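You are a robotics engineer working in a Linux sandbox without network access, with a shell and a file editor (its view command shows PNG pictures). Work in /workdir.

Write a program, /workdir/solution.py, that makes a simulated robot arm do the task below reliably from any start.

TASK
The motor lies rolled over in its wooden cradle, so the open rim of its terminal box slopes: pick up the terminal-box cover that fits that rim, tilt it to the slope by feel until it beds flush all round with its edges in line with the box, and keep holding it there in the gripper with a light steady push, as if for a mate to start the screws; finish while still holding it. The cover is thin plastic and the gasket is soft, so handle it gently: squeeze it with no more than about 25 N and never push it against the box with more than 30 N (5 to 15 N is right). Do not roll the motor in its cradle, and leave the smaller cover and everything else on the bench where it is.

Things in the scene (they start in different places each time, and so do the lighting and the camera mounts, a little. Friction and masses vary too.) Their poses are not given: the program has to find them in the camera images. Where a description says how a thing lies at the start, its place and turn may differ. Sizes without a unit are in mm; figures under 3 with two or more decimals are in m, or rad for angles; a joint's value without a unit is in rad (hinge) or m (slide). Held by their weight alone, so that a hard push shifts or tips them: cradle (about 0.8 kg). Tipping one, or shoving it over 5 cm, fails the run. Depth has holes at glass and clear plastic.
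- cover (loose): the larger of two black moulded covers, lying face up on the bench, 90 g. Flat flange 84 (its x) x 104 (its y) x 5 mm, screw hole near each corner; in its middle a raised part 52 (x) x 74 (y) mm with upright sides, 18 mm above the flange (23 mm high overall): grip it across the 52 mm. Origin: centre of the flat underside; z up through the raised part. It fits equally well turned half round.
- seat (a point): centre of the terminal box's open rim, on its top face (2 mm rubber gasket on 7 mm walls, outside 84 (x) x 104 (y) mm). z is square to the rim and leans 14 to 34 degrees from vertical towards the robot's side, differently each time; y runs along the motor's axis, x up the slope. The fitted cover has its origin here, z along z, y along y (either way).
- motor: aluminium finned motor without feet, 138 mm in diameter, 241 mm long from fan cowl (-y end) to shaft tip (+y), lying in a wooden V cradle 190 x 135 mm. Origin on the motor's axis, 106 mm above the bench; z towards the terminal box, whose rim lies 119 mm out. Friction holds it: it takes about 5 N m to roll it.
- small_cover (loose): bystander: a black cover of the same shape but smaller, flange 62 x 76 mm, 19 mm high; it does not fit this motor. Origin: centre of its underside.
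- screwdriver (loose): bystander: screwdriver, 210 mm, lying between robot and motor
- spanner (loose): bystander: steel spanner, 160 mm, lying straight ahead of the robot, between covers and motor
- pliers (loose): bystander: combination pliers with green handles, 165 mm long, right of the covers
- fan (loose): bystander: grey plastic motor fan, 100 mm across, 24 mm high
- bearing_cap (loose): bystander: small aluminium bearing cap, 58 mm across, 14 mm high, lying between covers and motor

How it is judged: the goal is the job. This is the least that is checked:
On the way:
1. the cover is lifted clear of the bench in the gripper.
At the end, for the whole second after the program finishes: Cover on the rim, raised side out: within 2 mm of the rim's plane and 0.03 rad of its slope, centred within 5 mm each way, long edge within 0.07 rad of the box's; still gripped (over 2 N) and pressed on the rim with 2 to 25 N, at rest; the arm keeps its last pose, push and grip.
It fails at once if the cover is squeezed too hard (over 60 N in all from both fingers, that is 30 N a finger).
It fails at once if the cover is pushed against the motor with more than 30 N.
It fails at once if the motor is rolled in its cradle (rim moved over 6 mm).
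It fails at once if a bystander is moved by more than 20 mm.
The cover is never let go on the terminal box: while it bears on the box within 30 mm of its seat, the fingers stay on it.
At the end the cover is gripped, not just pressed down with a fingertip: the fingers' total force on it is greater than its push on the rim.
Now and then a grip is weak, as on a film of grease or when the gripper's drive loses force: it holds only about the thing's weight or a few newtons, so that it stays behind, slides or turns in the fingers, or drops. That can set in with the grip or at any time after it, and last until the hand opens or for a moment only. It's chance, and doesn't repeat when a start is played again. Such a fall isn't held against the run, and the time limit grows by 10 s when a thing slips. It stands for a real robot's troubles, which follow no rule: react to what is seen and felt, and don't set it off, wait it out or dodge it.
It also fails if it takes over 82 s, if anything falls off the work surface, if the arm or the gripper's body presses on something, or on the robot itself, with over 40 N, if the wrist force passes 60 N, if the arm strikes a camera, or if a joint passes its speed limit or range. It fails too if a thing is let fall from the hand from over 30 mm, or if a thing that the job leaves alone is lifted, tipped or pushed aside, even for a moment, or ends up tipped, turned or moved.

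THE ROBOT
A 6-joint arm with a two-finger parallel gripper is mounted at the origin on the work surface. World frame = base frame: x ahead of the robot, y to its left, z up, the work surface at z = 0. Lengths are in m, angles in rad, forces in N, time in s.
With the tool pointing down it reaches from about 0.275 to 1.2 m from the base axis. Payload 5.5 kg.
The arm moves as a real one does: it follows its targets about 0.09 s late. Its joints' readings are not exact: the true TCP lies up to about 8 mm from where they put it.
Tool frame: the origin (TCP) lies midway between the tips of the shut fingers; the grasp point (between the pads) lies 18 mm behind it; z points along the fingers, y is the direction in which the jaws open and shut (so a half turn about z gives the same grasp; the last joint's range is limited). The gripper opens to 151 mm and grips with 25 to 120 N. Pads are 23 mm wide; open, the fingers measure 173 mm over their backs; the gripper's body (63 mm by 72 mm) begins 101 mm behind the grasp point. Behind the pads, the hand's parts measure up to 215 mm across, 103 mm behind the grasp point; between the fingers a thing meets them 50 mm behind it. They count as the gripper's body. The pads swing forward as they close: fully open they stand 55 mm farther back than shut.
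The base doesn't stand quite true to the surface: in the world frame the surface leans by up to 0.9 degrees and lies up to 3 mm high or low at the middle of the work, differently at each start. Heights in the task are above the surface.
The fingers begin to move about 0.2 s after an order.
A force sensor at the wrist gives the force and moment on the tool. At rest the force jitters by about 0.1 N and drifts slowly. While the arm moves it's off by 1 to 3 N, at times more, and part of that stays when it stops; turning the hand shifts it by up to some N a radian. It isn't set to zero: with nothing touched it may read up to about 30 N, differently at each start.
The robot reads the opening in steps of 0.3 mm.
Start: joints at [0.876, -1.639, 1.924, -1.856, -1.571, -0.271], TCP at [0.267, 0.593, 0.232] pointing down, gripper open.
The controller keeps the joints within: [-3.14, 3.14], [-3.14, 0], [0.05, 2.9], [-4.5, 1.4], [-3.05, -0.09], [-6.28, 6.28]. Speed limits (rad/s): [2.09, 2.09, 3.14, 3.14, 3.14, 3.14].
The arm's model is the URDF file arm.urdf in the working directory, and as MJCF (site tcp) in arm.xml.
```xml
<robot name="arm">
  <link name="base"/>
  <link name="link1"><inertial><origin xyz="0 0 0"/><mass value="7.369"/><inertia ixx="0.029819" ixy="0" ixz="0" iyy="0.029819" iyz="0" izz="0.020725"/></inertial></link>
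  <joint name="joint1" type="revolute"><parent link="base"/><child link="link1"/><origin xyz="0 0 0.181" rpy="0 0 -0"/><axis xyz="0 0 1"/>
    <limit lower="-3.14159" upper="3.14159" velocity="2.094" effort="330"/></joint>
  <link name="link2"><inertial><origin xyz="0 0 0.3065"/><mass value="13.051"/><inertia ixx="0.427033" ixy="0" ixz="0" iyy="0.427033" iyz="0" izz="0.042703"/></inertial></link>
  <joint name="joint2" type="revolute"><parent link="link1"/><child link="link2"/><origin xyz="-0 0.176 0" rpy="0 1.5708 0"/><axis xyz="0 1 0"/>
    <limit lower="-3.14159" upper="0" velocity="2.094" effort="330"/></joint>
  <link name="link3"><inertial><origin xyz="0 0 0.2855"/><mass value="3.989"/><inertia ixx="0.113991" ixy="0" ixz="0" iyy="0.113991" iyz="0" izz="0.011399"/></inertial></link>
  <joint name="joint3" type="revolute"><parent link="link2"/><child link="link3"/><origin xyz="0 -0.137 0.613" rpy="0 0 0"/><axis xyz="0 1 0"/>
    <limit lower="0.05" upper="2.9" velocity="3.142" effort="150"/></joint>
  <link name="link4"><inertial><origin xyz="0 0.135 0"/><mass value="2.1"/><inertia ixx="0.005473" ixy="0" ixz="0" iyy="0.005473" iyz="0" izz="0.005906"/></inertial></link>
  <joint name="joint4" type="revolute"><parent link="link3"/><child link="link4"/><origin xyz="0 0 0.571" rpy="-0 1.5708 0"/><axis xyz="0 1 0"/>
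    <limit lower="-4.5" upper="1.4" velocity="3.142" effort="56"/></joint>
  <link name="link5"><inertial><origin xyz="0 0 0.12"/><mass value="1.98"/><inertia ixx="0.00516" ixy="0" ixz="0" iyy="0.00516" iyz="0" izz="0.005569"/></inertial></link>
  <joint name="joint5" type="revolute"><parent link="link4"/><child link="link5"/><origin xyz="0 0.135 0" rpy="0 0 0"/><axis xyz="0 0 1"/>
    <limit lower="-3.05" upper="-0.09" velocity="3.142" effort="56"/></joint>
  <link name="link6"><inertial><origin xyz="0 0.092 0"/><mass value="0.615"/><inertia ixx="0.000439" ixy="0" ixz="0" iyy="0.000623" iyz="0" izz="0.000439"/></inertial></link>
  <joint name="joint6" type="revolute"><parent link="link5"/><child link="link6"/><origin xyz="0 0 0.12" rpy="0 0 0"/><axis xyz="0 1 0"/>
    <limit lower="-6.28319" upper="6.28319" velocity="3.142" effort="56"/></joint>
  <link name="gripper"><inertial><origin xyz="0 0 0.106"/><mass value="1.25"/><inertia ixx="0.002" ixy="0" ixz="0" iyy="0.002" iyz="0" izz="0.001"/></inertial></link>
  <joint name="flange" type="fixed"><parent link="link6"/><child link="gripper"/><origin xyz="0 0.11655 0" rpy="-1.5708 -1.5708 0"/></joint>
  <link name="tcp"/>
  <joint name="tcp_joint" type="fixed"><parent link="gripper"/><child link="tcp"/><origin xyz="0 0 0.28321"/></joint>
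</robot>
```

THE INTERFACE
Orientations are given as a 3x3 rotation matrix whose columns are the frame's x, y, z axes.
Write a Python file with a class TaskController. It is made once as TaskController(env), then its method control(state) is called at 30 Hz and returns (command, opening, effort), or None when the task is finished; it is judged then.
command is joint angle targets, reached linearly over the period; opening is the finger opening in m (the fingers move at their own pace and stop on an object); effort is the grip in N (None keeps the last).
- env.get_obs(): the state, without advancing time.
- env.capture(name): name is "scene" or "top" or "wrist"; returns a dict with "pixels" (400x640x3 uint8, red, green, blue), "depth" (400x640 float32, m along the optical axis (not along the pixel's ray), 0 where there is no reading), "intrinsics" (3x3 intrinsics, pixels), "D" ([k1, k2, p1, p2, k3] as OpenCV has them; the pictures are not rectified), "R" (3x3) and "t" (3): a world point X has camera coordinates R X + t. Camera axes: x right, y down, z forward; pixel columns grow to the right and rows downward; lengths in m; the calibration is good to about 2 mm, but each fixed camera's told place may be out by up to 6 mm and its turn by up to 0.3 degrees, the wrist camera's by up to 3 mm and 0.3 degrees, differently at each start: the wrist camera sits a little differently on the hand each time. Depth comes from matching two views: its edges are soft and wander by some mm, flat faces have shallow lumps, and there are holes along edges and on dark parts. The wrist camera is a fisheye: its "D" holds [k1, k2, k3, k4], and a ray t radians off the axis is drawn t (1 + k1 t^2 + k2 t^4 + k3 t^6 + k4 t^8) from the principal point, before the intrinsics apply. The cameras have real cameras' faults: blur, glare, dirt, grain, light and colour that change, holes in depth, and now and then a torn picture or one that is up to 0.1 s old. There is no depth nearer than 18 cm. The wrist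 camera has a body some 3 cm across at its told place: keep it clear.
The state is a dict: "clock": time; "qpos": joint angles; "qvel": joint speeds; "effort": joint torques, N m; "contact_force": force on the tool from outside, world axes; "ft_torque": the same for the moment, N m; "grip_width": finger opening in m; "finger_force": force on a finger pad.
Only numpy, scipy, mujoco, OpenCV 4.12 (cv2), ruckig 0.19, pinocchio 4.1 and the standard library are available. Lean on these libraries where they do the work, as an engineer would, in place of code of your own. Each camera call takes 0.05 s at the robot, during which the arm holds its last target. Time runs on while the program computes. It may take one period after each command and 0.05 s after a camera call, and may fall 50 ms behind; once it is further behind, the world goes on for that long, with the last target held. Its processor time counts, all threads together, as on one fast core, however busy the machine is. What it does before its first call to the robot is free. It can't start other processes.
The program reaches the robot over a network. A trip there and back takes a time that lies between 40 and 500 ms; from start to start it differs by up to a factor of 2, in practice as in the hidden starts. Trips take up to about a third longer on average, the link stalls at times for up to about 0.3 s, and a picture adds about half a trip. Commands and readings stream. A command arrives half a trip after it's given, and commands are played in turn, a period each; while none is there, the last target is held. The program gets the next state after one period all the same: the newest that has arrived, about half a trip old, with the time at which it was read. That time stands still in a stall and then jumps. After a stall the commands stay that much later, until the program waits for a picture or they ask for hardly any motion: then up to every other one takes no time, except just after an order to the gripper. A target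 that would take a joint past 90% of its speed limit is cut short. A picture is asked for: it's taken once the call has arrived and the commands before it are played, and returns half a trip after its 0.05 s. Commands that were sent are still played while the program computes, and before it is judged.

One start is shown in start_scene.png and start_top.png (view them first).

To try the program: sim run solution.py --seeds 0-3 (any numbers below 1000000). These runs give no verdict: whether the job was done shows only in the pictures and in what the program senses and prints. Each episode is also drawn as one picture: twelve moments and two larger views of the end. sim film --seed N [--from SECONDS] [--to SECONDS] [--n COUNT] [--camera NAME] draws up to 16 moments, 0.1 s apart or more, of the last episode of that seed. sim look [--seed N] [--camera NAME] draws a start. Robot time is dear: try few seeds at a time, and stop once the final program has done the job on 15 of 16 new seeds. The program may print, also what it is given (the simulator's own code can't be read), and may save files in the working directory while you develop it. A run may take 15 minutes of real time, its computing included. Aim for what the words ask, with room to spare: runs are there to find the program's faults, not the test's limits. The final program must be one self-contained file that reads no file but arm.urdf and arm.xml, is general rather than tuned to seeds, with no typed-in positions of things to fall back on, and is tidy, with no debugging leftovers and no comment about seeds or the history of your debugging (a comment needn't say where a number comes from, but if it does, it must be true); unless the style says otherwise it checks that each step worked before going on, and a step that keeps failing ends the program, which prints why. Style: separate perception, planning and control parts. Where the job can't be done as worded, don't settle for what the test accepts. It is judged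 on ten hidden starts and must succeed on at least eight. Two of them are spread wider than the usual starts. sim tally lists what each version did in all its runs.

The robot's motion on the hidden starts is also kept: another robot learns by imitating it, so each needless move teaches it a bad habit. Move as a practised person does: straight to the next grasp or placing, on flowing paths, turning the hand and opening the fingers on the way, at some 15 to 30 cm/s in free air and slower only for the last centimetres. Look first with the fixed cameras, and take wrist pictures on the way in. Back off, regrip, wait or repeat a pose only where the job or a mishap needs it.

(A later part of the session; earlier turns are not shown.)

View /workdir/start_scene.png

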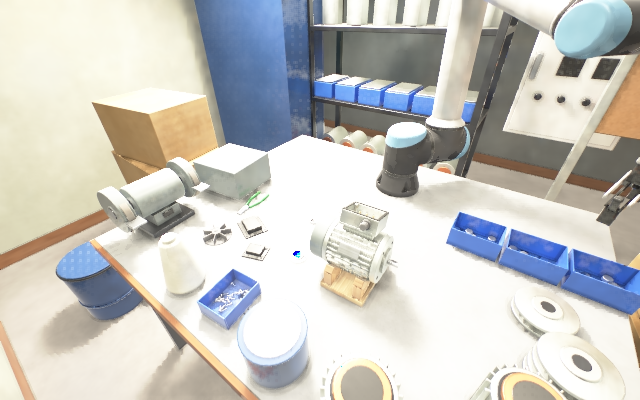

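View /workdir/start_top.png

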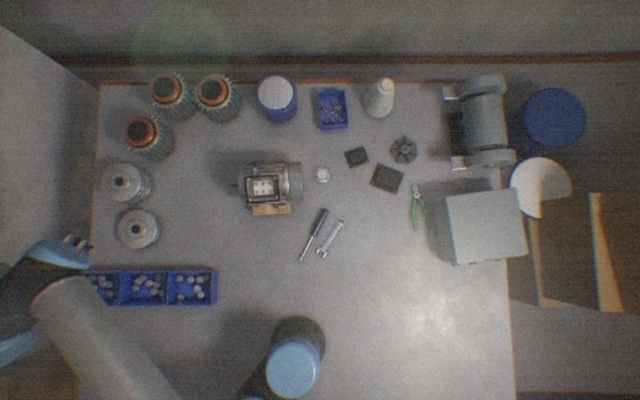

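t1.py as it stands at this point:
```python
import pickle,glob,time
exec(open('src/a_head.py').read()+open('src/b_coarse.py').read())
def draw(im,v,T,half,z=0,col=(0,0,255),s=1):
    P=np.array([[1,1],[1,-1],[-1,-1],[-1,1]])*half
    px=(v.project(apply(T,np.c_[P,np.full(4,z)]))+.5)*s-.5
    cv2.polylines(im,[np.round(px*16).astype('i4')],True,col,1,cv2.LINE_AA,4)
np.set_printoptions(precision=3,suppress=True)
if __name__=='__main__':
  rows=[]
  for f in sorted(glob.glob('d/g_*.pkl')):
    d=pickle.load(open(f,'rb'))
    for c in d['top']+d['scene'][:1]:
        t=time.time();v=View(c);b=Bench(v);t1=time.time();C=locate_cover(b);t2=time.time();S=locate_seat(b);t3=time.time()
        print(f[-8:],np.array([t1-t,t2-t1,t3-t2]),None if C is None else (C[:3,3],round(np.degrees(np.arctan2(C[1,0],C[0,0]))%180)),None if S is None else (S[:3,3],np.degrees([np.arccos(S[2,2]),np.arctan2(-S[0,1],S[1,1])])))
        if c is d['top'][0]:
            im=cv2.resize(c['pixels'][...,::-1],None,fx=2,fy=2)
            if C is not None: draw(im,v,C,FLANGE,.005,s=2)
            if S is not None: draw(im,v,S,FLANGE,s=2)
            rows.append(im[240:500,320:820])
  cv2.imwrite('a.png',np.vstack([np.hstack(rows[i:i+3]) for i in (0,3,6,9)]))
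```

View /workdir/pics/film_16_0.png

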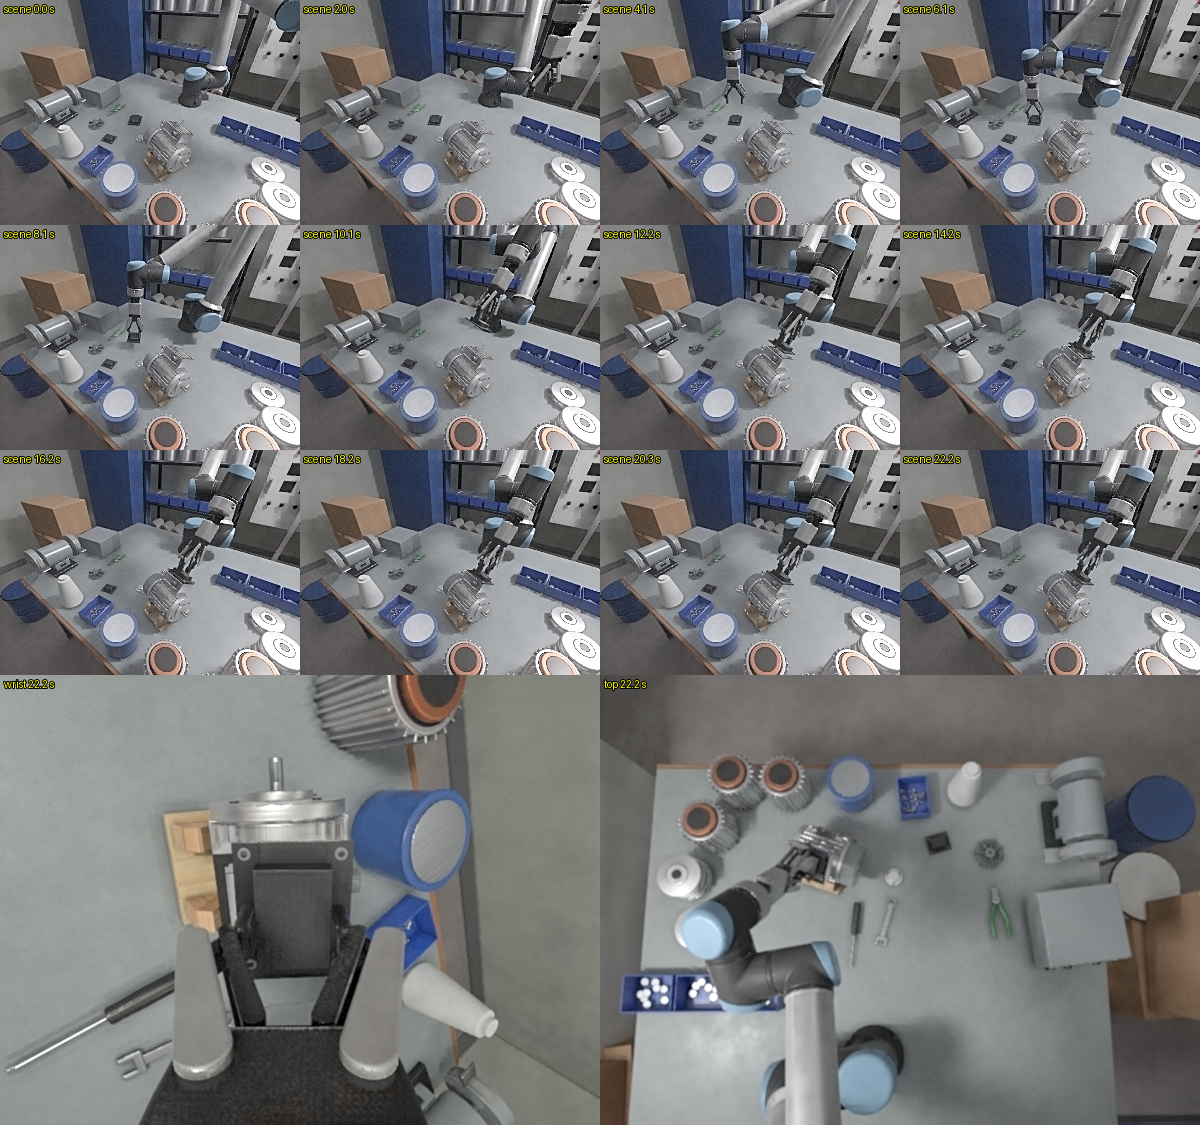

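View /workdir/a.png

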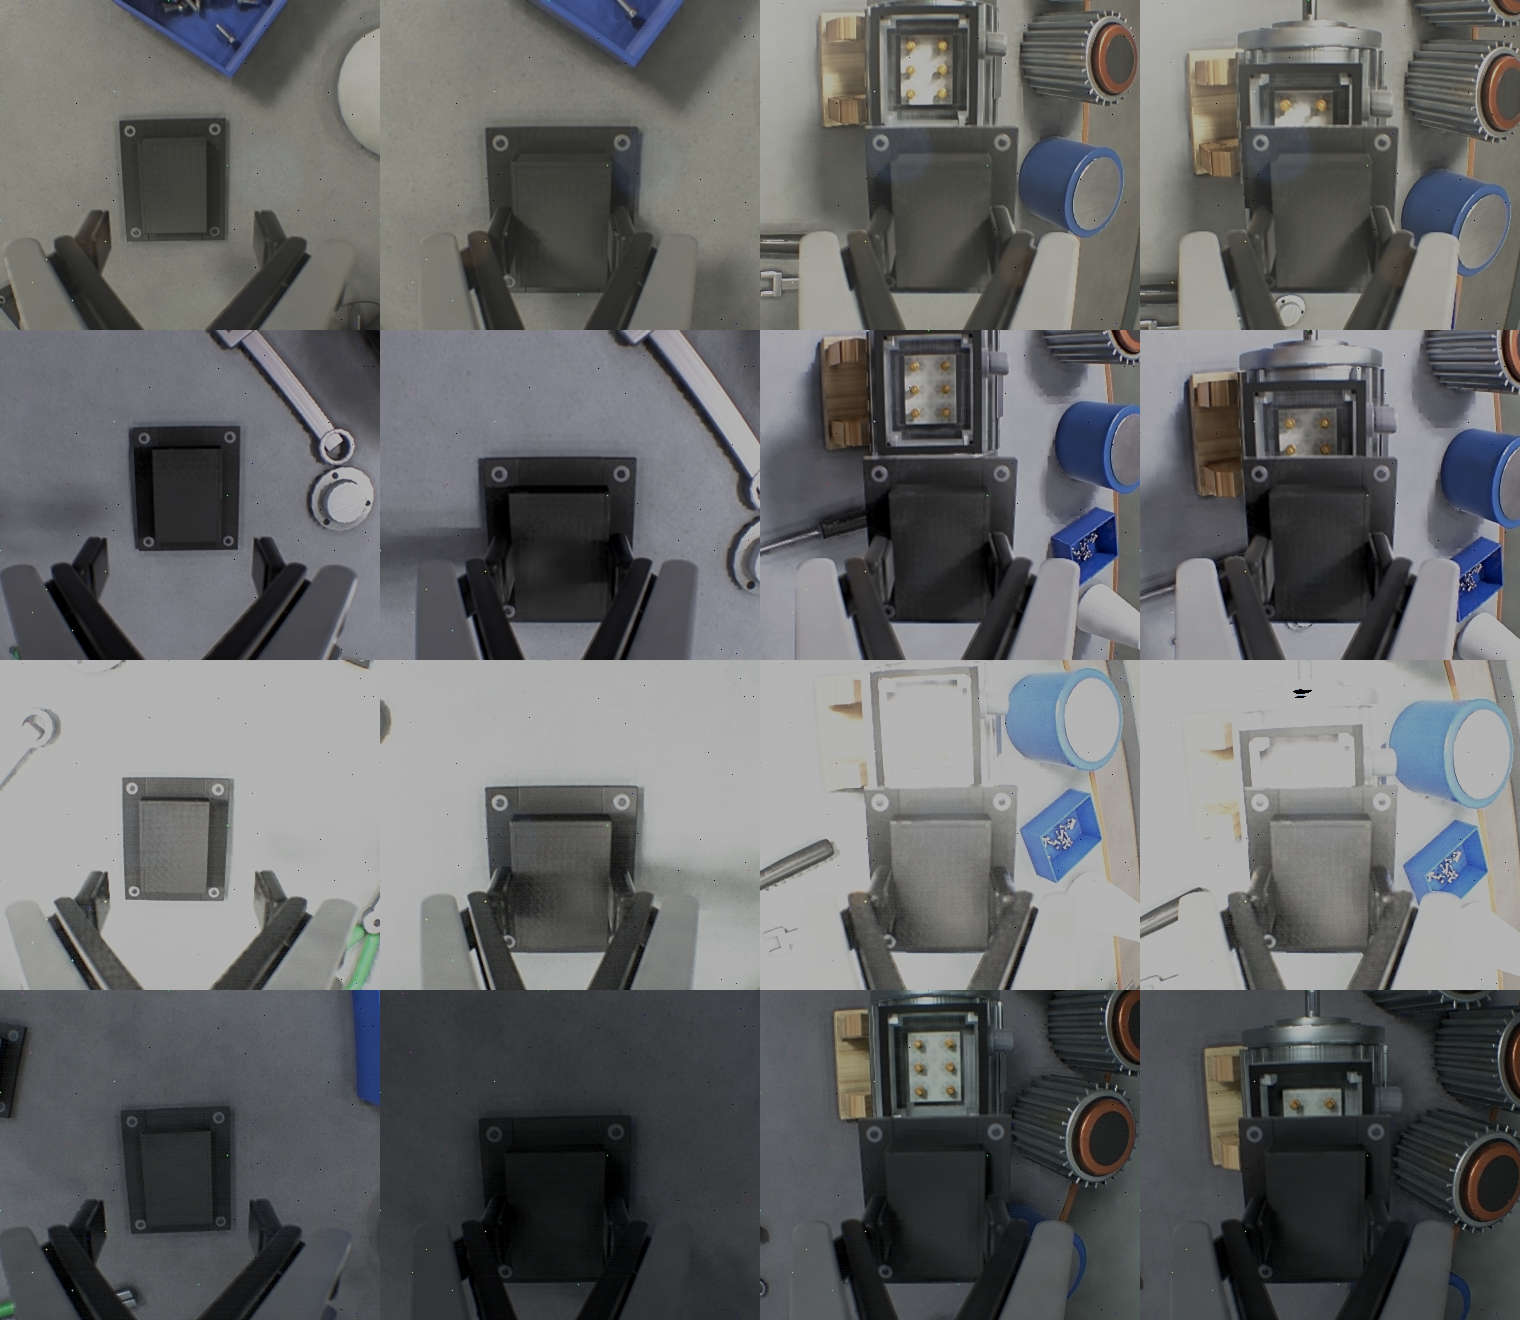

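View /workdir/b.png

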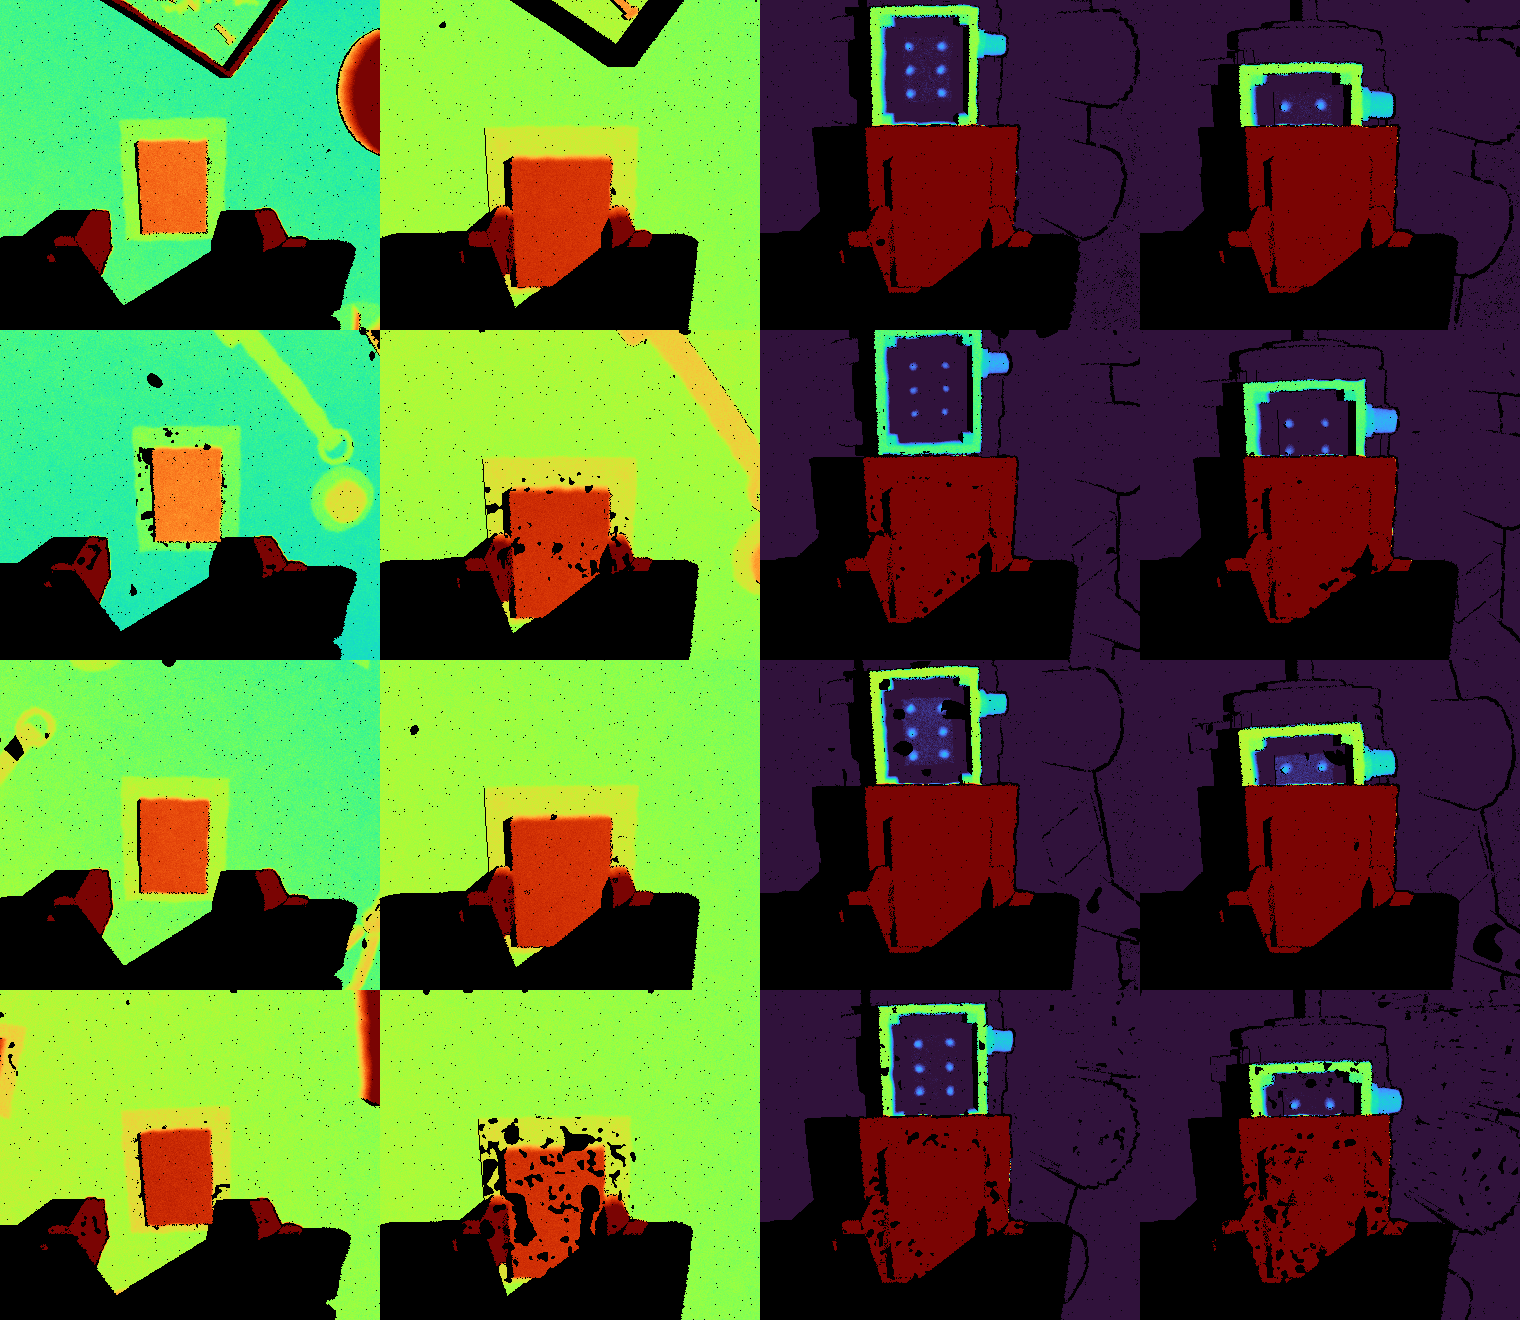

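```bash
cd /workdir; cat > v4.py <<'E'
from t1 import *
exec(open('src/d_plan0.py').read())
np.set_printoptions(precision=2,suppress=True,linewidth=200)
arm=Arm()
for f in sorted(glob.glob('d/e_*.pkl')):
    d=pickle.load(open(f,'rb'));L=d['log'];print(f)
    tags=[l[3] for l in L];it=tags.index('touch');ih=tags.index('hold');ic=tags.index('close')
    for i in list(range(ic-12,ic+40,3))+[it-150,it-100,it-60,it-30,it-15,it,it+15,it+40,it+80]+list(range(ih-36,ih+18,2))+[len(L)-1]:
        st,q,o,tag=L[i];r=L[it if i>ic+50 else ic-12][0];T=arm.forward(st['qpos']);Tc=arm.forward(q);T0=arm.forward(r['qpos'])
        print(i,tag,'%.2f'%st['clock'],'o%.1f w%.1f ff%.1f'%(o*1e3,st['grip_width']*1e3,st['finger_force']),'cmd %.2f z %.2f'%((inv(T0)@Tc)[2,3]*1e3,(inv(T0)@T)[2,3]*1e3),T[:3,:3].T@(st['contact_force']-r['contact_force']),T[:3,:3].T@(st['ft_torque']-r['ft_torque'])*100)
E
python v4.py
```

```text
d/e_2061.pkl
149 down 5.77 o70.0 w70.1 ff0.0 cmd 53.42 z -0.00 [0. 0. 0.] [0. 0. 0.]
152 down 5.83 o70.0 w70.1 ff0.0 cmd 67.07 z 10.65 [ 1.12 -0.6   0.61] [-7.77  1.2  -0.68]
155 down 5.97 o70.0 w70.1 ff0.0 cmd 73.88 z 36.63 [-0.17 -1.66  1.95] [-6.44 -2.    0.32]
158 down 6.07 o70.0 w70.1 ff0.0 cmd 75.47 z 54.61 [-0.59 -1.27  1.68] [-6.11 -2.9  -0.24]
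161 close 6.12 o69.0 w70.1 ff0.0 cmd 75.50 z 62.98 [ 0.25 -0.29  2.62] [-7.34 -2.93  0.33]
164 close 6.26 o66.0 w70.1 ff0.0 cmd 75.50 z 73.74 [-0.19  0.4   2.5 ] [-5.   -2.73 -0.04]
167 close 6.37 o63.0 w70.1 ff0.0 cmd 75.50 z 75.59 [ 0.44 -0.33  2.04] [-6.29 -1.77  0.06]
170 close 6.45 o60.0 w70.1 ff0.0 cmd 75.50 z 75.59 [ 0.24 -0.16  1.58] [-5.93 -0.42  0.21]
173 close 6.57 o57.0 w68.3 ff0.0 cmd 75.50 z 75.54 [ 0.33 -0.65  1.96] [-0.48  0.9  -0.01]
176 close 6.67 o54.0 w65.3 ff0.0 cmd 75.50 z 75.55 [ 0.12 -0.62  1.99] [2.71 1.74 0.7 ]
179 close 6.74 o51.0 w63.0 ff0.0 cmd 75.50 z 75.48 [ 0.2  -0.19  1.75] [-6.79 -1.41 -0.7 ]
182 close 6.87 o48.0 w59.2 ff0.0 cmd 75.50 z 75.48 [ 0.32 -0.43  1.83] [ 0.8  1.5 -0.4]
185 close 6.94 o45.0 w57.2 ff0.0 cmd 75.50 z 75.48 [ 0.34 -0.33  1.75] [-7.1  -1.02 -0.19]
188 close 7.07 o42.0 w53.4 ff0.0 cmd 75.50 z 75.51 [0.1  0.44 1.64] [-19.6   -3.08   0.24]
191 close 7.15 o40.0 w51.4 ff14.1 cmd 75.50 z 75.30 [ 0.79 -0.33  0.26] [ 3.55  3.6  -0.54]
194 close 7.27 o40.0 w50.9 ff26.1 cmd 75.50 z 75.20 [ 0.26 -0.71 -1.89] [14.26 -1.46 -0.25]
197 close 7.37 o40.0 w50.9 ff26.1 cmd 75.50 z 75.19 [ 0.16 -0.74 -1.94] [14.54 -0.75 -0.2 ]
200 close 7.46 o40.0 w50.9 ff26.1 cmd 75.50 z 75.22 [ 0.39 -0.87 -1.98] [14.73 -0.86 -0.75]
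204 carry 7.88 o40.0 w50.9 ff26.1 cmd 73.92 z 75.26 [ 0.07 -0.6  -1.81] [13.83 -0.95 -0.41]
254 carry 9.53 o40.0 w50.9 ff26.2 cmd -33.38 z 12.96 [-0.3   0.94  1.11] [-65.83  49.95  12.66]
294 near 11.15 o40.0 w50.9 ff26.2 cmd -79.03 z -80.05 [-0.13 -0.18  0.48] [-0.33 -0.02  0.31]
324 near 12.46 o40.0 w50.9 ff26.2 cmd -34.10 z -35.06 [0.12 0.25 0.55] [ 1.09 -0.96 -0.08]
339 near 12.96 o40.0 w50.9 ff26.2 cmd -0.90 z -20.14 [-0.58  0.58  0.09] [ 1.89 -7.23 -0.75]
354 touch 13.46 o40.0 w50.9 ff26.2 cmd -0.05 z 0.00 [0. 0. 0.] [0. 0. 0.]
369 touch 14.24 o40.0 w50.9 ff26.2 cmd 1.45 z 0.69 [ 0.29 -0.05  0.13] [ 0.22 -1.02 -0.44]
394 touch 15.07 o40.0 w50.9 ff26.2 cmd 3.95 z 3.17 [ 0.41 -0.03 -0.24] [ 0.45 -1.41 -1.49]
434 touch 16.40 o40.0 w50.9 ff26.2 cmd 7.95 z 7.13 [0.39 0.18 0.18] [ 0.1  -0.62 -0.46]
523 touch 19.38 o40.0 w50.9 ff26.2 cmd 16.85 z 15.68 [ 0.59 -0.12  0.28] [-0.72 -0.93 -1.71]
525 touch 19.45 o40.0 w50.9 ff26.2 cmd 17.05 z 15.93 [0.51 0.09 0.12] [ 0.71 -1.22 -1.3 ]
527 touch 19.50 o40.0 w50.9 ff26.2 cmd 17.25 z 16.04 [0.41 0.04 0.32] [ 0.03 -1.45 -1.13]
529 touch 19.56 o40.0 w50.9 ff26.2 cmd 17.45 z 16.25 [ 0.54 -0.16  0.32] [-0.45 -0.71 -0.66]
531 touch 19.63 o40.0 w50.9 ff26.2 cmd 17.65 z 16.43 [0.31 0.07 0.06] [-0.57 -1.01 -1.34]
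533 touch 19.70 o40.0 w50.9 ff26.2 cmd 17.85 z 16.68 [ 0.34 -0.19  0.14] [-0.27 -1.33 -0.85]
535 touch 19.75 o40.0 w50.9 ff26.2 cmd 18.05 z 16.80 [ 0.36 -0.18 -0.06] [ 0.41 -0.7  -1.27]
537 touch 19.85 o40.0 w50.9 ff26.2 cmd 18.25 z 17.08 [ 0.12 -0.2   0.11] [-0.13 -0.51 -1.1 ]
539 touch 19.91 o40.0 w50.9 ff26.2 cmd 18.45 z 17.27 [ 0.26 -0.26  0.27] [ 0.12 -1.03 -0.92]
541 touch 19.98 o40.0 w50.9 ff26.2 cmd 18.65 z 17.52 [ 0.43 -0.13  0.19] [-0.36 -1.2  -0.68]
543 touch 20.05 o40.0 w50.9 ff26.2 cmd 18.85 z 17.71 [0.22 0.03 0.04] [ 0.4  -0.71 -1.07]
545 touch 20.12 o40.0 w50.9 ff26.2 cmd 19.05 z 17.91 [0.41 0.07 0.15] [ 0.37 -0.53 -1.23]
547 touch 20.18 o40.0 w50.9 ff26.2 cmd 19.25 z 18.12 [ 0.34 -0.2   0.29] [-0.1  -0.37 -0.65]
549 touch 20.25 o40.0 w50.9 ff26.2 cmd 19.45 z 18.32 [0.42 0.05 0.14] [ 0.1  -0.84 -1.43]
551 touch 20.31 o40.0 w50.9 ff26.2 cmd 19.65 z 18.46 [ 0.23 -0.01  0.08] [-0.03 -1.43 -0.85]
553 touch 20.38 o40.0 w50.9 ff26.2 cmd 19.85 z 18.68 [ 0.28 -0.29  0.54] [ 0.31 -0.41 -0.55]
555 touch 20.44 o40.0 w50.9 ff26.2 cmd 20.05 z 18.91 [ 0.36 -0.08  0.01] [ 0.3  -0.33 -1.16]
557 touch 20.49 o40.0 w50.9 ff26.2 cmd 20.25 z 19.05 [ 0.25 -0.4  -0.2 ] [ 3.84 -7.01 -0.64]
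559 hold 20.57 o40.0 w50.9 ff26.9 cmd 20.35 z 19.22 [-1.31 -3.12 -6.64] [ 98.35 -56.93   0.35]
561 hold 20.65 o40.0 w50.9 ff27.5 cmd 20.35 z 19.36 [ -2.65  -6.33 -13.96] [ 206.12 -105.03    1.06]
563 hold 20.69 o40.0 w50.9 ff27.9 cmd 20.35 z 19.39 [ -3.21  -7.97 -17.49] [ 263.66 -132.06    1.73]
565 hold 20.78 o40.0 w50.9 ff28.1 cmd 20.35 z 19.52 [ -3.2   -8.28 -19.73] [ 271.79 -127.5     5.53]
567 hold 20.82 o40.0 w50.9 ff28.3 cmd 20.35 z 19.58 [ -3.36  -9.15 -22.02] [ 297.37 -139.38    7.13]
569 hold 20.92 o40.0 w50.9 ff28.4 cmd 20.35 z 19.75 [ -3.24  -8.71 -23.32] [ 284.32 -125.73   12.15]
571 hold 20.97 o40.0 w50.9 ff28.4 cmd 20.35 z 19.78 [ -3.38  -8.58 -23.55] [ 283.41 -123.33   13.34]
573 hold 21.04 o40.0 w50.9 ff28.4 cmd 20.35 z 19.85 [ -2.93  -8.9  -23.68] [ 287.66 -124.73   13.98]
575 hold 21.09 o40.0 w50.9 ff28.4 cmd 20.35 z 19.80 [ -2.96  -9.1  -23.55] [ 287.99 -125.38   13.4 ]
603 hold 22.04 o40.0 w50.9 ff28.4 cmd 20.35 z 19.78 [ -3.11  -9.06 -23.26] [ 287.05 -125.12   13.7 ]
d/e_24502.pkl
132 down 5.08 o70.0 w70.1 ff0.0 cmd 55.29 z 0.00 [0. 0. 0.] [0. 0. 0.]
135 down 5.17 o70.0 w70.1 ff0.0 cmd 69.44 z 15.94 [ 1.49 -0.24  0.87] [0.03 3.83 0.16]
138 down 5.24 o70.0 w70.1 ff0.0 cmd 76.75 z 30.15 [ 0.46 -1.   -0.14] [-0.07  1.95  0.97]
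141 down 5.37 o70.0 w70.1 ff0.0 cmd 78.60 z 53.76 [1.24 0.62 1.36] [ 0.13  2.59 -0.28]
144 close 5.46 o69.0 w70.1 ff0.0 cmd 78.64 z 67.23 [ 2.14 -0.01  2.21] [-0.11  3.43  0.42]
147 close 5.58 o66.0 w70.1 ff0.0 cmd 78.64 z 76.79 [ 1.89 -0.    2.21] [-0.55  2.68  1.24]
150 close 5.68 o63.0 w70.1 ff0.0 cmd 78.64 z 78.55 [ 1.94 -0.19  1.31] [-0.51  0.69  0.52]
153 close 5.78 o60.0 w70.1 ff0.0 cmd 78.64 z 78.70 [1.5  0.1  1.31] [0.29 0.96 0.79]
156 close 5.88 o57.0 w69.1 ff0.0 cmd 78.64 z 78.67 [1.84 0.1  1.27] [-0.14  1.23  0.31]
159 close 5.98 o54.0 w66.0 ff0.0 cmd 78.64 z 78.64 [1.97 0.02 0.96] [0.22 1.57 0.59]
162 close 6.07 o51.0 w64.3 ff0.0 cmd 78.64 z 78.64 [ 2.04 -0.22  1.23] [-0.04  1.47 -0.31]
165 close 6.17 o48.0 w61.2 ff0.0 cmd 78.64 z 78.66 [ 1.71 -0.11  1.17] [-0.01  1.6   0.16]
168 close 6.28 o45.0 w58.2 ff0.0 cmd 78.64 z 78.61 [1.66 0.19 1.26] [-3.05  1.78  0.13]
171 close 6.37 o42.0 w55.4 ff0.0 cmd 78.64 z 78.62 [ 1.75 -0.25  1.14] [1.77 0.9  0.83]
174 close 6.48 o40.0 w52.1 ff0.0 cmd 78.64 z 78.61 [ 1.9  -0.01  0.98] [-2.84  1.03  0.59]
177 close 6.58 o40.0 w50.9 ff25.9 cmd 78.64 z 78.39 [ 2.57  0.17 -3.98] [-6.12 21.74  0.24]
180 close 6.67 o40.0 w50.9 ff25.9 cmd 78.64 z 78.37 [ 2.49  0.2  -4.16] [-7.14 30.95  0.28]
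183 close 6.78 o40.0 w50.9 ff25.9 cmd 78.64 z 78.37 [ 2.57  0.03 -4.02] [-6.65 30.14  0.37]
172 close 6.40 o41.0 w54.4 ff0.0 cmd 78.64 z 78.61 [1.7  0.04 1.  ] [-0.84  0.44  0.79]
222 carry 8.44 o40.0 w50.9 ff26.2 cmd -20.60 z 48.10 [-0.77  0.3  -0.62] [-72.64 -86.9  -10.66]
262 near 10.07 o40.0 w50.9 ff26.2 cmd -79.03 z -80.02 [0.25 0.34 0.19] [-0.71  0.09 -0.08]
292 near 11.38 o40.0 w50.9 ff26.2 cmd -34.11 z -35.04 [0.14 0.05 0.2 ] [-0.19 -0.22 -0.86]
307 near 11.88 o40.0 w50.9 ff26.2 cmd -0.91 z -20.69 [0.41 0.65 0.24] [-0.17 -5.33 -0.79]
322 touch 12.38 o40.0 w50.9 ff26.2 cmd -0.05 z -0.00 [0. 0. 0.] [0. 0. 0.]
337 touch 13.18 o40.0 w50.9 ff26.2 cmd 1.45 z 0.68 [0.21 0.28 0.25] [-0.45 -0.75 -0.87]
362 touch 13.98 o40.0 w50.9 ff26.2 cmd 3.95 z 3.08 [ 0.25 -0.15 -0.04] [-0.38 -0.41 -0.2 ]
402 touch 15.34 o40.0 w50.9 ff26.2 cmd 7.95 z 6.67 [ 0.03  0.06 -0.16] [-0.36 -0.42 -0.26]
541 touch 19.96 o40.0 w50.9 ff26.2 cmd 21.85 z 20.47 [-0.01  0.31 -0.13] [-0.98 -0.37 -0.4 ]
543 touch 20.02 o40.0 w50.9 ff26.2 cmd 22.05 z 20.70 [ 0.41  0.35 -0.18] [-0.66 -0.19 -0.36]
545 touch 20.07 o40.0 w50.9 ff26.2 cmd 22.25 z 20.79 [0.38 0.1  0.04] [-0.46  0.03 -0.74]
547 touch 20.18 o40.0 w50.9 ff26.2 cmd 22.45 z 21.09 [0.15 0.11 0.2 ] [-0.65 -0.02 -0.2 ]
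549 touch 20.24 o40.0 w50.9 ff26.2 cmd 22.65 z 21.32 [ 0.25 -0.04  0.05] [ 0.18 -0.15 -0.51]
551 touch 20.27 o40.0 w50.9 ff26.2 cmd 22.85 z 21.39 [ 0.24  0.05 -0.16] [ 0.11 -0.85 -0.59]
553 touch 20.36 o40.0 w50.9 ff26.2 cmd 23.05 z 21.70 [ 0.22 -0.02 -0.05] [-0.33 -0.22 -0.58]
555 touch 20.43 o40.0 w50.9 ff26.2 cmd 23.25 z 21.90 [ 0.07  0.08 -0.15] [-0.12 -0.07 -0.74]
557 touch 20.51 o40.0 w50.9 ff26.2 cmd 23.45 z 22.14 [ 0.1   0.11 -0.51] [-0.36 -0.4   0.03]
559 touch 20.57 o40.0 w50.9 ff26.2 cmd 23.65 z 22.32 [-0.01  0.1   0.08] [ 0.04  0.16 -0.62]
561 touch 20.62 o40.0 w50.9 ff26.2 cmd 23.85 z 22.47 [ 0.14 -0.02  0.4 ] [-0.63 -0.24 -0.61]
563 touch 20.71 o40.0 w50.9 ff26.2 cmd 24.05 z 22.73 [-0.15  0.18  0.06] [-0.93 -0.69 -0.92]
565 touch 20.77 o40.0 w50.9 ff26.2 cmd 24.25 z 22.95 [-0.06 -0.04 -0.08] [-0.05 -0.39  0.05]
567 touch 20.84 o40.0 w50.9 ff26.2 cmd 24.45 z 23.13 [0.07 0.21 0.09] [-0.45 -0.27 -0.57]
569 touch 20.90 o40.0 w50.9 ff26.2 cmd 24.65 z 23.28 [0.02 0.13 0.22] [-0.82  0.01 -0.33]
571 touch 20.97 o40.0 w50.9 ff26.2 cmd 24.85 z 23.48 [0.35 0.1  0.1 ] [ 0.07 -0.39 -0.21]
573 touch 21.04 o40.0 w50.9 ff26.3 cmd 25.05 z 23.70 [ 0.81 -0.64 -1.25] [20.82 11.21  0.86]
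575 touch 21.08 o40.0 w50.9 ff26.4 cmd 25.25 z 23.81 [ 0.73 -1.07 -2.6 ] [37.19 13.29  2.02]
577 hold 21.18 o40.0 w50.9 ff27.1 cmd 25.35 z 23.99 [-0.85 -3.92 -9.81] [148.05 -46.15  -0.49]
579 hold 21.23 o40.0 w50.9 ff27.7 cmd 25.35 z 24.07 [ -2.06  -6.35 -16.23] [ 245.77 -104.66    0.24]
581 hold 21.31 o40.0 w50.9 ff28.5 cmd 25.35 z 24.11 [ -4.7   -9.92 -25.15] [ 392.56 -198.08    0.58]
583 hold 21.37 o40.0 w50.9 ff28.4 cmd 25.35 z 24.23 [ -4.05  -8.87 -24.17] [ 347.72 -179.98    3.12]
585 hold 21.44 o40.0 w50.9 ff28.6 cmd 25.35 z 24.31 [ -4.58  -9.25 -26.67] [ 367.64 -193.89    3.22]
587 hold 21.51 o40.0 w50.9 ff28.7 cmd 25.35 z 24.47 [ -4.52  -8.96 -27.93] [ 363.05 -194.72    3.73]
589 hold 21.57 o40.0 w50.9 ff28.8 cmd 25.35 z 24.53 [ -4.75  -8.67 -28.84] [ 354.7  -194.93    4.27]
591 hold 21.64 o40.0 w50.9 ff28.8 cmd 25.35 z 24.55 [ -4.77  -8.76 -28.94] [ 354.27 -195.24    3.31]
593 hold 21.70 o40.0 w50.9 ff28.8 cmd 25.35 z 24.60 [ -4.64  -8.67 -28.97] [ 356.62 -196.7     4.09]
621 hold 22.62 o40.0 w50.9 ff28.8 cmd 25.35 z 24.61 [ -4.64  -8.58 -28.88] [ 356.84 -196.77    4.62]
d/e_27407.pkl
139 down 5.32 o70.0 w70.1 ff0.0 cmd 48.94 z 0.00 [0. 0. 0.] [0. 0. 0.]
142 down 5.41 o70.0 w70.1 ff0.0 cmd 63.67 z 15.39 [-0.44 -1.79  0.02] [ 4.62 -1.61 -0.48]
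145 down 5.52 o70.0 w70.1 ff0.0 cmd 71.62 z 34.99 [-1.69 -0.01 -1.61] [-0.92 -2.05 -0.49]
148 down 5.62 o70.0 w70.1 ff0.0 cmd 73.83 z 53.00 [-0.6  -1.19  0.27] [ 0.42 -4.32 -0.33]
151 close 5.71 o69.0 w70.1 ff0.0 cmd 73.92 z 65.18 [-0.45  0.77  0.21] [-0.65 -2.26  0.47]
154 close 5.82 o66.0 w70.1 ff0.0 cmd 73.92 z 72.26 [-0.34 -0.33  0.43] [ 1.25 -3.71 -0.27]
157 close 5.91 o63.0 w70.1 ff0.0 cmd 73.92 z 73.87 [-0.14 -0.34 -0.03] [-0.76 -1.65  0.67]
160 close 5.98 o60.0 w70.1 ff0.0 cmd 73.92 z 74.01 [-0.31 -0.41 -0.46] [-0.81 -1.05 -0.3 ]
163 close 6.11 o57.0 w69.1 ff0.0 cmd 73.92 z 73.95 [-0.26 -0.32 -0.45] [-0.09 -1.2  -0.08]
166 close 6.21 o54.0 w66.3 ff0.0 cmd 73.92 z 73.92 [-0.26 -0.45 -0.18] [ 0.4  -1.9  -0.15]
169 close 6.32 o51.0 w63.0 ff0.0 cmd 73.92 z 73.99 [-0.18 -0.14 -0.2 ] [-3.93 -0.33  0.11]
172 close 6.42 o48.0 w60.2 ff0.0 cmd 73.92 z 73.94 [-0.1  -0.47 -0.02] [-0.1  -0.69 -0.34]
175 close 6.52 o45.0 w57.2 ff0.0 cmd 73.92 z 73.93 [-0.24 -0.24 -0.24] [-2.6   0.35 -0.63]
178 close 6.62 o42.0 w54.1 ff0.0 cmd 73.92 z 73.90 [-0.03 -0.55 -0.29] [-0.88 -0.82 -0.63]
181 close 6.69 o40.0 w51.6 ff7.2 cmd 73.92 z 73.93 [ -0.97  -2.58 -13.4 ] [ 83.73 -38.67  -0.78]
184 close 6.81 o40.0 w50.9 ff25.9 cmd 73.92 z 73.67 [-0.16 -0.47 -4.66] [25.74 -0.89 -1.37]
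187 close 6.92 o40.0 w50.9 ff25.9 cmd 73.92 z 73.67 [-0.32 -0.69 -4.62] [26.22 -1.54 -1.13]
190 close 6.99 o40.0 w50.9 ff25.9 cmd 73.92 z 73.62 [ 0.09 -0.69 -4.8 ] [26.81 -1.4  -1.24]
181 close 6.69 o40.0 w51.6 ff7.2 cmd 73.92 z 73.93 [ -0.97  -2.58 -13.4 ] [ 83.73 -38.67  -0.78]
231 carry 8.66 o40.0 w50.9 ff26.2 cmd -21.85 z 35.53 [-1.79  3.53  1.75] [-109.51   45.75   14.97]
271 near 10.28 o40.0 w50.9 ff26.2 cmd -78.99 z -80.00 [0.02 0.37 0.01] [-0.5  -0.01  0.07]
301 near 11.53 o40.0 w50.9 ff26.2 cmd -34.07 z -35.05 [-0.35 -0.14  0.07] [ 1.79 -1.09 -0.21]
316 near 12.02 o40.0 w50.9 ff26.2 cmd -0.88 z -22.15 [-1.26 -0.05  0.55] [ 0.9  -8.11 -0.33]
331 touch 12.53 o40.0 w50.9 ff26.2 cmd -0.02 z 0.00 [0. 0. 0.] [0. 0. 0.]
346 touch 13.29 o40.0 w50.9 ff26.2 cmd 1.48 z 0.79 [-0.07  0.01 -0.  ] [ 0.2  -1.51 -0.09]
371 touch 14.12 o40.0 w50.9 ff26.2 cmd 3.98 z 3.19 [ 0.02 -0.09 -0.15] [ 0.74 -0.19 -0.16]
411 touch 15.47 o40.0 w50.9 ff26.2 cmd 7.98 z 7.21 [-0.26  0.11  0.08] [ 0.42 -1.58 -0.55]
484 touch 17.90 o40.0 w50.9 ff26.2 cmd 15.28 z 14.42 [ 0.05 -0.16  0.04] [ 0.36 -0.19  0.04]
486 touch 17.97 o40.0 w50.9 ff26.2 cmd 15.48 z 14.67 [-0.18 -0.08 -0.05] [ 0.6  -0.25  0.03]
488 touch 18.03 o40.0 w50.9 ff26.2 cmd 15.68 z 14.84 [-0.14  0.15 -0.05] [ 0.17 -0.43  0.02]
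490 touch 18.10 o40.0 w50.9 ff26.2 cmd 15.88 z 15.04 [-0.17  0.14  0.13] [-0.26 -0.82 -0.1 ]
492 touch 18.17 o40.0 w50.9 ff26.2 cmd 16.08 z 15.27 [0.16 0.06 0.14] [-0.22  0.16  0.45]
494 touch 18.23 o40.0 w50.9 ff26.2 cmd 16.28 z 15.43 [-0.45  0.09  0.12] [-0.05 -0.18  0.4 ]
496 touch 18.30 o40.0 w50.9 ff26.2 cmd 16.48 z 15.66 [-0.07  0.49  0.24] [ 0.37 -0.5   0.49]
498 touch 18.37 o40.0 w50.9 ff26.2 cmd 16.68 z 15.87 [-0.33  0.2   0.  ] [ 0.17 -0.86  0.47]
500 touch 18.38 o40.0 w50.9 ff26.2 cmd 16.88 z 15.87 [-0.02  0.12 -0.13] [ 0.43 -0.88 -0.3 ]
502 touch 18.50 o40.0 w50.9 ff26.2 cmd 17.08 z 16.23 [-0.45  0.2  -0.01] [ 0.4  -0.95 -0.12]
504 touch 18.55 o40.0 w50.9 ff26.2 cmd 17.28 z 16.39 [-0.07  0.25 -0.11] [-0.25 -0.23  0.02]
506 touch 18.62 o40.0 w50.9 ff26.2 cmd 17.48 z 16.57 [-0.07 -0.15  0.25] [ 1.12 -0.36  0.44]
508 touch 18.69 o40.0 w50.9 ff26.2 cmd 17.68 z 16.79 [-0.19  0.03  0.03] [-0.24 -0.2   0.29]
510 touch 18.77 o40.0 w50.9 ff26.2 cmd 17.88 z 16.95 [-0.24 -0.03 -0.05] [ 0.94 -0.06  0.03]
512 touch 18.82 o40.0 w50.9 ff26.2 cmd 18.08 z 17.15 [-0.01  0.1   0.04] [ 0.45 -0.78  0.34]
514 touch 18.90 o40.0 w50.9 ff26.3 cmd 18.28 z 17.39 [-0.69 -0.14 -0.86] [  9.99 -17.38  -1.1 ]
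516 touch 18.96 o40.0 w50.9 ff26.4 cmd 18.48 z 17.54 [-1.52 -0.48 -2.56] [ 29.17 -41.84  -3.6 ]
518 touch 19.02 o40.0 w50.9 ff26.6 cmd 18.68 z 17.69 [-2.56 -1.1  -4.04] [ 50.34 -68.83  -5.24]
520 hold 19.10 o40.0 w50.9 ff26.8 cmd 18.78 z 17.91 [-3.27 -1.5  -6.16] [ 75.83 -97.1   -7.91]
522 hold 19.17 o40.0 w50.9 ff26.9 cmd 18.78 z 18.02 [-3.93 -2.03 -8.02] [  97.66 -122.46   -9.46]
524 hold 19.23 o40.0 w50.9 ff27.1 cmd 18.78 z 18.17 [-4.7  -2.44 -9.9 ] [ 116.4  -141.48  -10.48]
526 hold 19.28 o40.0 w50.9 ff27.1 cmd 18.78 z 18.30 [ -5.27  -3.06 -10.39] [ 124.99 -159.73   -8.88]
528 hold 19.37 o40.0 w50.9 ff28.0 cmd 18.78 z 18.47 [ -7.24  -6.3  -18.82] [ 247.89 -230.95   -6.59]
530 hold 19.43 o40.0 w50.9 ff27.8 cmd 18.78 z 18.41 [ -6.35  -5.49 -17.5 ] [ 223.74 -207.13   -1.11]
532 hold 19.48 o40.0 w50.9 ff27.9 cmd 18.78 z 18.44 [ -6.57  -5.76 -17.18] [ 227.51 -207.92   -1.24]
534 hold 19.55 o40.0 w50.9 ff27.9 cmd 18.78 z 18.43 [ -6.61  -5.67 -17.01] [ 225.64 -207.19   -1.06]
536 hold 19.62 o40.0 w50.9 ff27.8 cmd 18.78 z 18.46 [ -6.4   -5.39 -17.25] [ 224.3  -207.27   -1.03]
564 hold 20.57 o40.0 w50.9 ff27.8 cmd 18.78 z 18.43 [ -6.46  -5.54 -17.07] [ 224.37 -206.49   -0.41]
d/e_7242.pkl
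147 down 5.63 o70.0 w70.1 ff0.0 cmd 54.88 z 0.00 [0. 0. 0.] [0. 0. 0.]
150 down 5.68 o70.0 w70.1 ff0.0 cmd 70.50 z 6.93 [-0.5  -0.4   1.19] [ 0.77 -0.47 -0.17]
153 down 5.82 o70.0 w70.1 ff0.0 cmd 79.49 z 30.74 [-0.71 -1.24  2.1 ] [ 0.37 -2.77  0.12]
156 down 5.92 o70.0 w70.1 ff0.0 cmd 82.37 z 51.38 [-0.1  -1.42  3.  ] [ 2.63  0.29 -0.79]
159 close 6.03 o69.0 w70.1 ff0.0 cmd 82.56 z 65.76 [-1.07 -0.38  1.75] [ 0.88 -2.47  0.76]
162 close 6.12 o66.0 w70.1 ff0.0 cmd 82.56 z 75.57 [-0.37 -0.37  2.56] [-0.36 -5.05 -0.42]
165 close 6.22 o63.0 w70.1 ff0.0 cmd 82.56 z 81.58 [-0.37 -0.65  2.07] [-0.3  -3.72  0.07]
168 close 6.32 o60.0 w70.1 ff0.0 cmd 82.56 z 82.61 [-0.91 -0.89  1.98] [ 0.29 -3.57 -0.73]
171 close 6.42 o57.0 w69.6 ff0.0 cmd 82.56 z 82.62 [-0.61 -0.49  1.37] [-0.97 -3.46 -0.86]
174 close 6.53 o54.0 w66.3 ff0.0 cmd 82.56 z 82.59 [-0.71 -0.85  1.67] [-0.06 -2.86 -0.55]
177 close 6.62 o51.0 w63.5 ff0.0 cmd 82.56 z 82.52 [-0.46 -0.65  1.42] [ 0.4  -2.92 -0.6 ]
180 close 6.72 o48.0 w60.7 ff0.0 cmd 82.56 z 82.54 [-0.94 -0.67  1.26] [-0.37 -3.12 -0.69]
183 close 6.83 o45.0 w57.7 ff0.0 cmd 82.56 z 82.56 [-0.89 -0.72  1.61] [-0.66 -3.19 -0.45]
186 close 6.92 o42.0 w55.2 ff0.0 cmd 82.56 z 82.57 [-0.68 -0.88  1.44] [ 0.16 -2.05 -0.66]
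189 close 7.03 o40.0 w52.4 ff0.3 cmd 82.56 z 82.59 [-0.78 -0.06  1.45] [-19.09  -5.71  -0.51]
192 close 7.13 o40.0 w50.9 ff26.0 cmd 82.56 z 82.24 [-0.08 -1.36 -2.67] [30.68 25.91 -0.88]
195 close 7.23 o40.0 w50.9 ff26.1 cmd 82.56 z 82.30 [-0.38 -1.2  -3.11] [26.71 20.45 -1.97]
198 close 7.33 o40.0 w50.9 ff26.1 cmd 82.56 z 82.31 [-0.31 -1.09 -3.03] [25.98 20.25 -1.11]
202 carry 7.82 o40.0 w50.9 ff26.1 cmd 80.98 z 82.27 [-0.36 -1.26 -3.23] [25.63 20.21 -0.95]
252 carry 9.47 o40.0 w50.9 ff26.1 cmd -81.11 z -51.97 [ 0.58 -0.85  0.57] [-58.05  10.27   3.09]
292 near 11.15 o40.0 w50.9 ff26.1 cmd -79.02 z -80.01 [-0.02 -0.32  0.28] [0.92 0.15 0.93]
322 near 12.45 o40.0 w50.9 ff26.1 cmd -34.10 z -35.03 [-0.22 -0.28 -0.21] [ 1.35 -0.34  0.39]
337 near 12.96 o40.0 w50.9 ff26.1 cmd -0.89 z -23.54 [ 0.03  0.57 -1.06] [ 1.12 -7.47  1.42]
352 touch 13.46 o40.0 w50.9 ff26.1 cmd -0.03 z 0.00 [0. 0. 0.] [0. 0. 0.]
367 touch 14.28 o40.0 w50.9 ff26.1 cmd 1.47 z 0.57 [ 0.21 -0.15 -0.17] [ 1.27 -0.02  0.65]
392 touch 15.16 o40.0 w50.9 ff26.1 cmd 3.97 z 3.03 [ 0.1 -0.4 -0.1] [1.32 0.07 0.5 ]
432 touch 16.48 o40.0 w50.9 ff26.1 cmd 7.97 z 6.98 [ 0.05 -0.78 -0.05] [0.64 0.01 0.03]
538 touch 20.02 o40.0 w50.9 ff26.1 cmd 18.57 z 17.58 [-0.03 -0.61  0.26] [ 0.77 -0.31  0.15]
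540 touch 20.08 o40.0 w50.9 ff26.1 cmd 18.77 z 17.77 [-0.1  -0.65 -0.04] [ 0.59 -0.61 -0.14]
542 touch 20.13 o40.0 w50.9 ff26.1 cmd 18.97 z 17.93 [-0.15 -0.63 -0.21] [ 0.88 -0.6   0.02]
544 touch 20.22 o40.0 w50.9 ff26.1 cmd 19.17 z 18.19 [ 0.21 -0.51 -0.05] [ 1.14 -0.67  0.32]
546 touch 20.29 o40.0 w50.9 ff26.1 cmd 19.37 z 18.37 [ 0.05 -0.54  0.23] [ 0.63 -0.52 -0.04]
548 touch 20.35 o40.0 w50.9 ff26.1 cmd 19.57 z 18.58 [-0.24 -0.46  0.2 ] [ 1.36 -0.12  0.1 ]
550 touch 20.41 o40.0 w50.9 ff26.1 cmd 19.77 z 18.74 [-0.06 -0.5   0.25] [ 0.92 -1.03 -0.28]
552 touch 20.47 o40.0 w50.9 ff26.1 cmd 19.97 z 18.92 [-0.2  -0.55  0.24] [ 1.12 -0.68  0.66]
554 touch 20.52 o40.0 w50.9 ff26.1 cmd 20.17 z 19.06 [ 0.02 -0.57  0.08] [ 0.77 -0.96 -0.18]
556 touch 20.57 o40.0 w50.9 ff26.1 cmd 20.37 z 19.28 [-0.18 -0.6   0.17] [ 1.02 -0.54 -0.15]
558 touch 20.68 o40.0 w50.9 ff26.1 cmd 20.57 z 19.55 [-0.27 -0.38 -0.2 ] [ 1.23 -0.73  0.74]
560 touch 20.75 o40.0 w50.9 ff26.1 cmd 20.77 z 19.80 [-0.34 -0.56  0.05] [1.11 0.38 0.11]
562 touch 20.82 o40.0 w50.9 ff26.1 cmd 20.97 z 19.97 [-0.38 -0.55 -0.07] [1.12 0.46 0.16]
564 touch 20.89 o40.0 w50.9 ff26.1 cmd 21.17 z 20.24 [-0.33 -0.75 -0.  ] [ 1.   -0.47  0.62]
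566 touch 20.95 o40.0 w50.9 ff26.1 cmd 21.37 z 20.43 [-0.46 -0.69  0.06] [ 0.88 -0.72  0.44]
568 touch 21.02 o40.0 w50.9 ff26.1 cmd 21.57 z 20.59 [-0.33 -0.5  -0.14] [ 0.76 -0.02  0.21]
570 touch 21.09 o40.0 w50.9 ff26.1 cmd 21.77 z 20.83 [-0.26 -0.48  0.01] [1.31 0.06 0.55]
572 touch 21.13 o40.0 w50.9 ff26.2 cmd 21.97 z 20.93 [-0.42 -0.66 -0.84] [ 12.86 -11.08  -2.21]
574 hold 21.23 o40.0 w50.9 ff26.8 cmd 22.07 z 21.10 [-0.66 -3.45 -6.6 ] [141.45  -8.39  -0.2 ]
576 hold 21.27 o40.0 w50.9 ff27.0 cmd 22.07 z 21.16 [-0.78 -4.19 -9.13] [195.6   -8.09  -0.78]
578 hold 21.32 o40.0 w50.9 ff27.3 cmd 22.07 z 21.20 [ -0.76  -5.95 -12.64] [261.05  -8.46  -2.21]
580 hold 21.41 o40.0 w50.9 ff27.9 cmd 22.07 z 21.34 [ -0.79  -8.4  -17.88] [385.22 -12.41  -4.29]
582 hold 21.47 o40.0 w50.9 ff28.4 cmd 22.07 z 21.37 [ -0.98 -11.09 -22.87] [491.96 -17.1    1.85]
584 hold 21.54 o40.0 w50.9 ff28.7 cmd 22.07 z 21.46 [ -0.98 -12.97 -26.57] [574.11 -20.82   2.6 ]
586 hold 21.62 o40.0 w50.9 ff28.7 cmd 22.07 z 21.41 [ -1.07 -13.11 -26.23] [575.3  -23.22   3.34]
588 hold 21.68 o40.0 w50.9 ff28.7 cmd 22.07 z 21.40 [ -1.03 -12.99 -26.11] [573.13 -23.45   2.58]
590 hold 21.74 o40.0 w50.9 ff28.6 cmd 22.07 z 21.44 [ -0.98 -13.19 -26.12] [571.16 -23.52   2.83]
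618 hold 22.69 o40.0 w50.9 ff28.6 cmd 22.07 z 21.39 [ -1.16 -12.75 -26.18] [570.63 -23.82   3.07]
```

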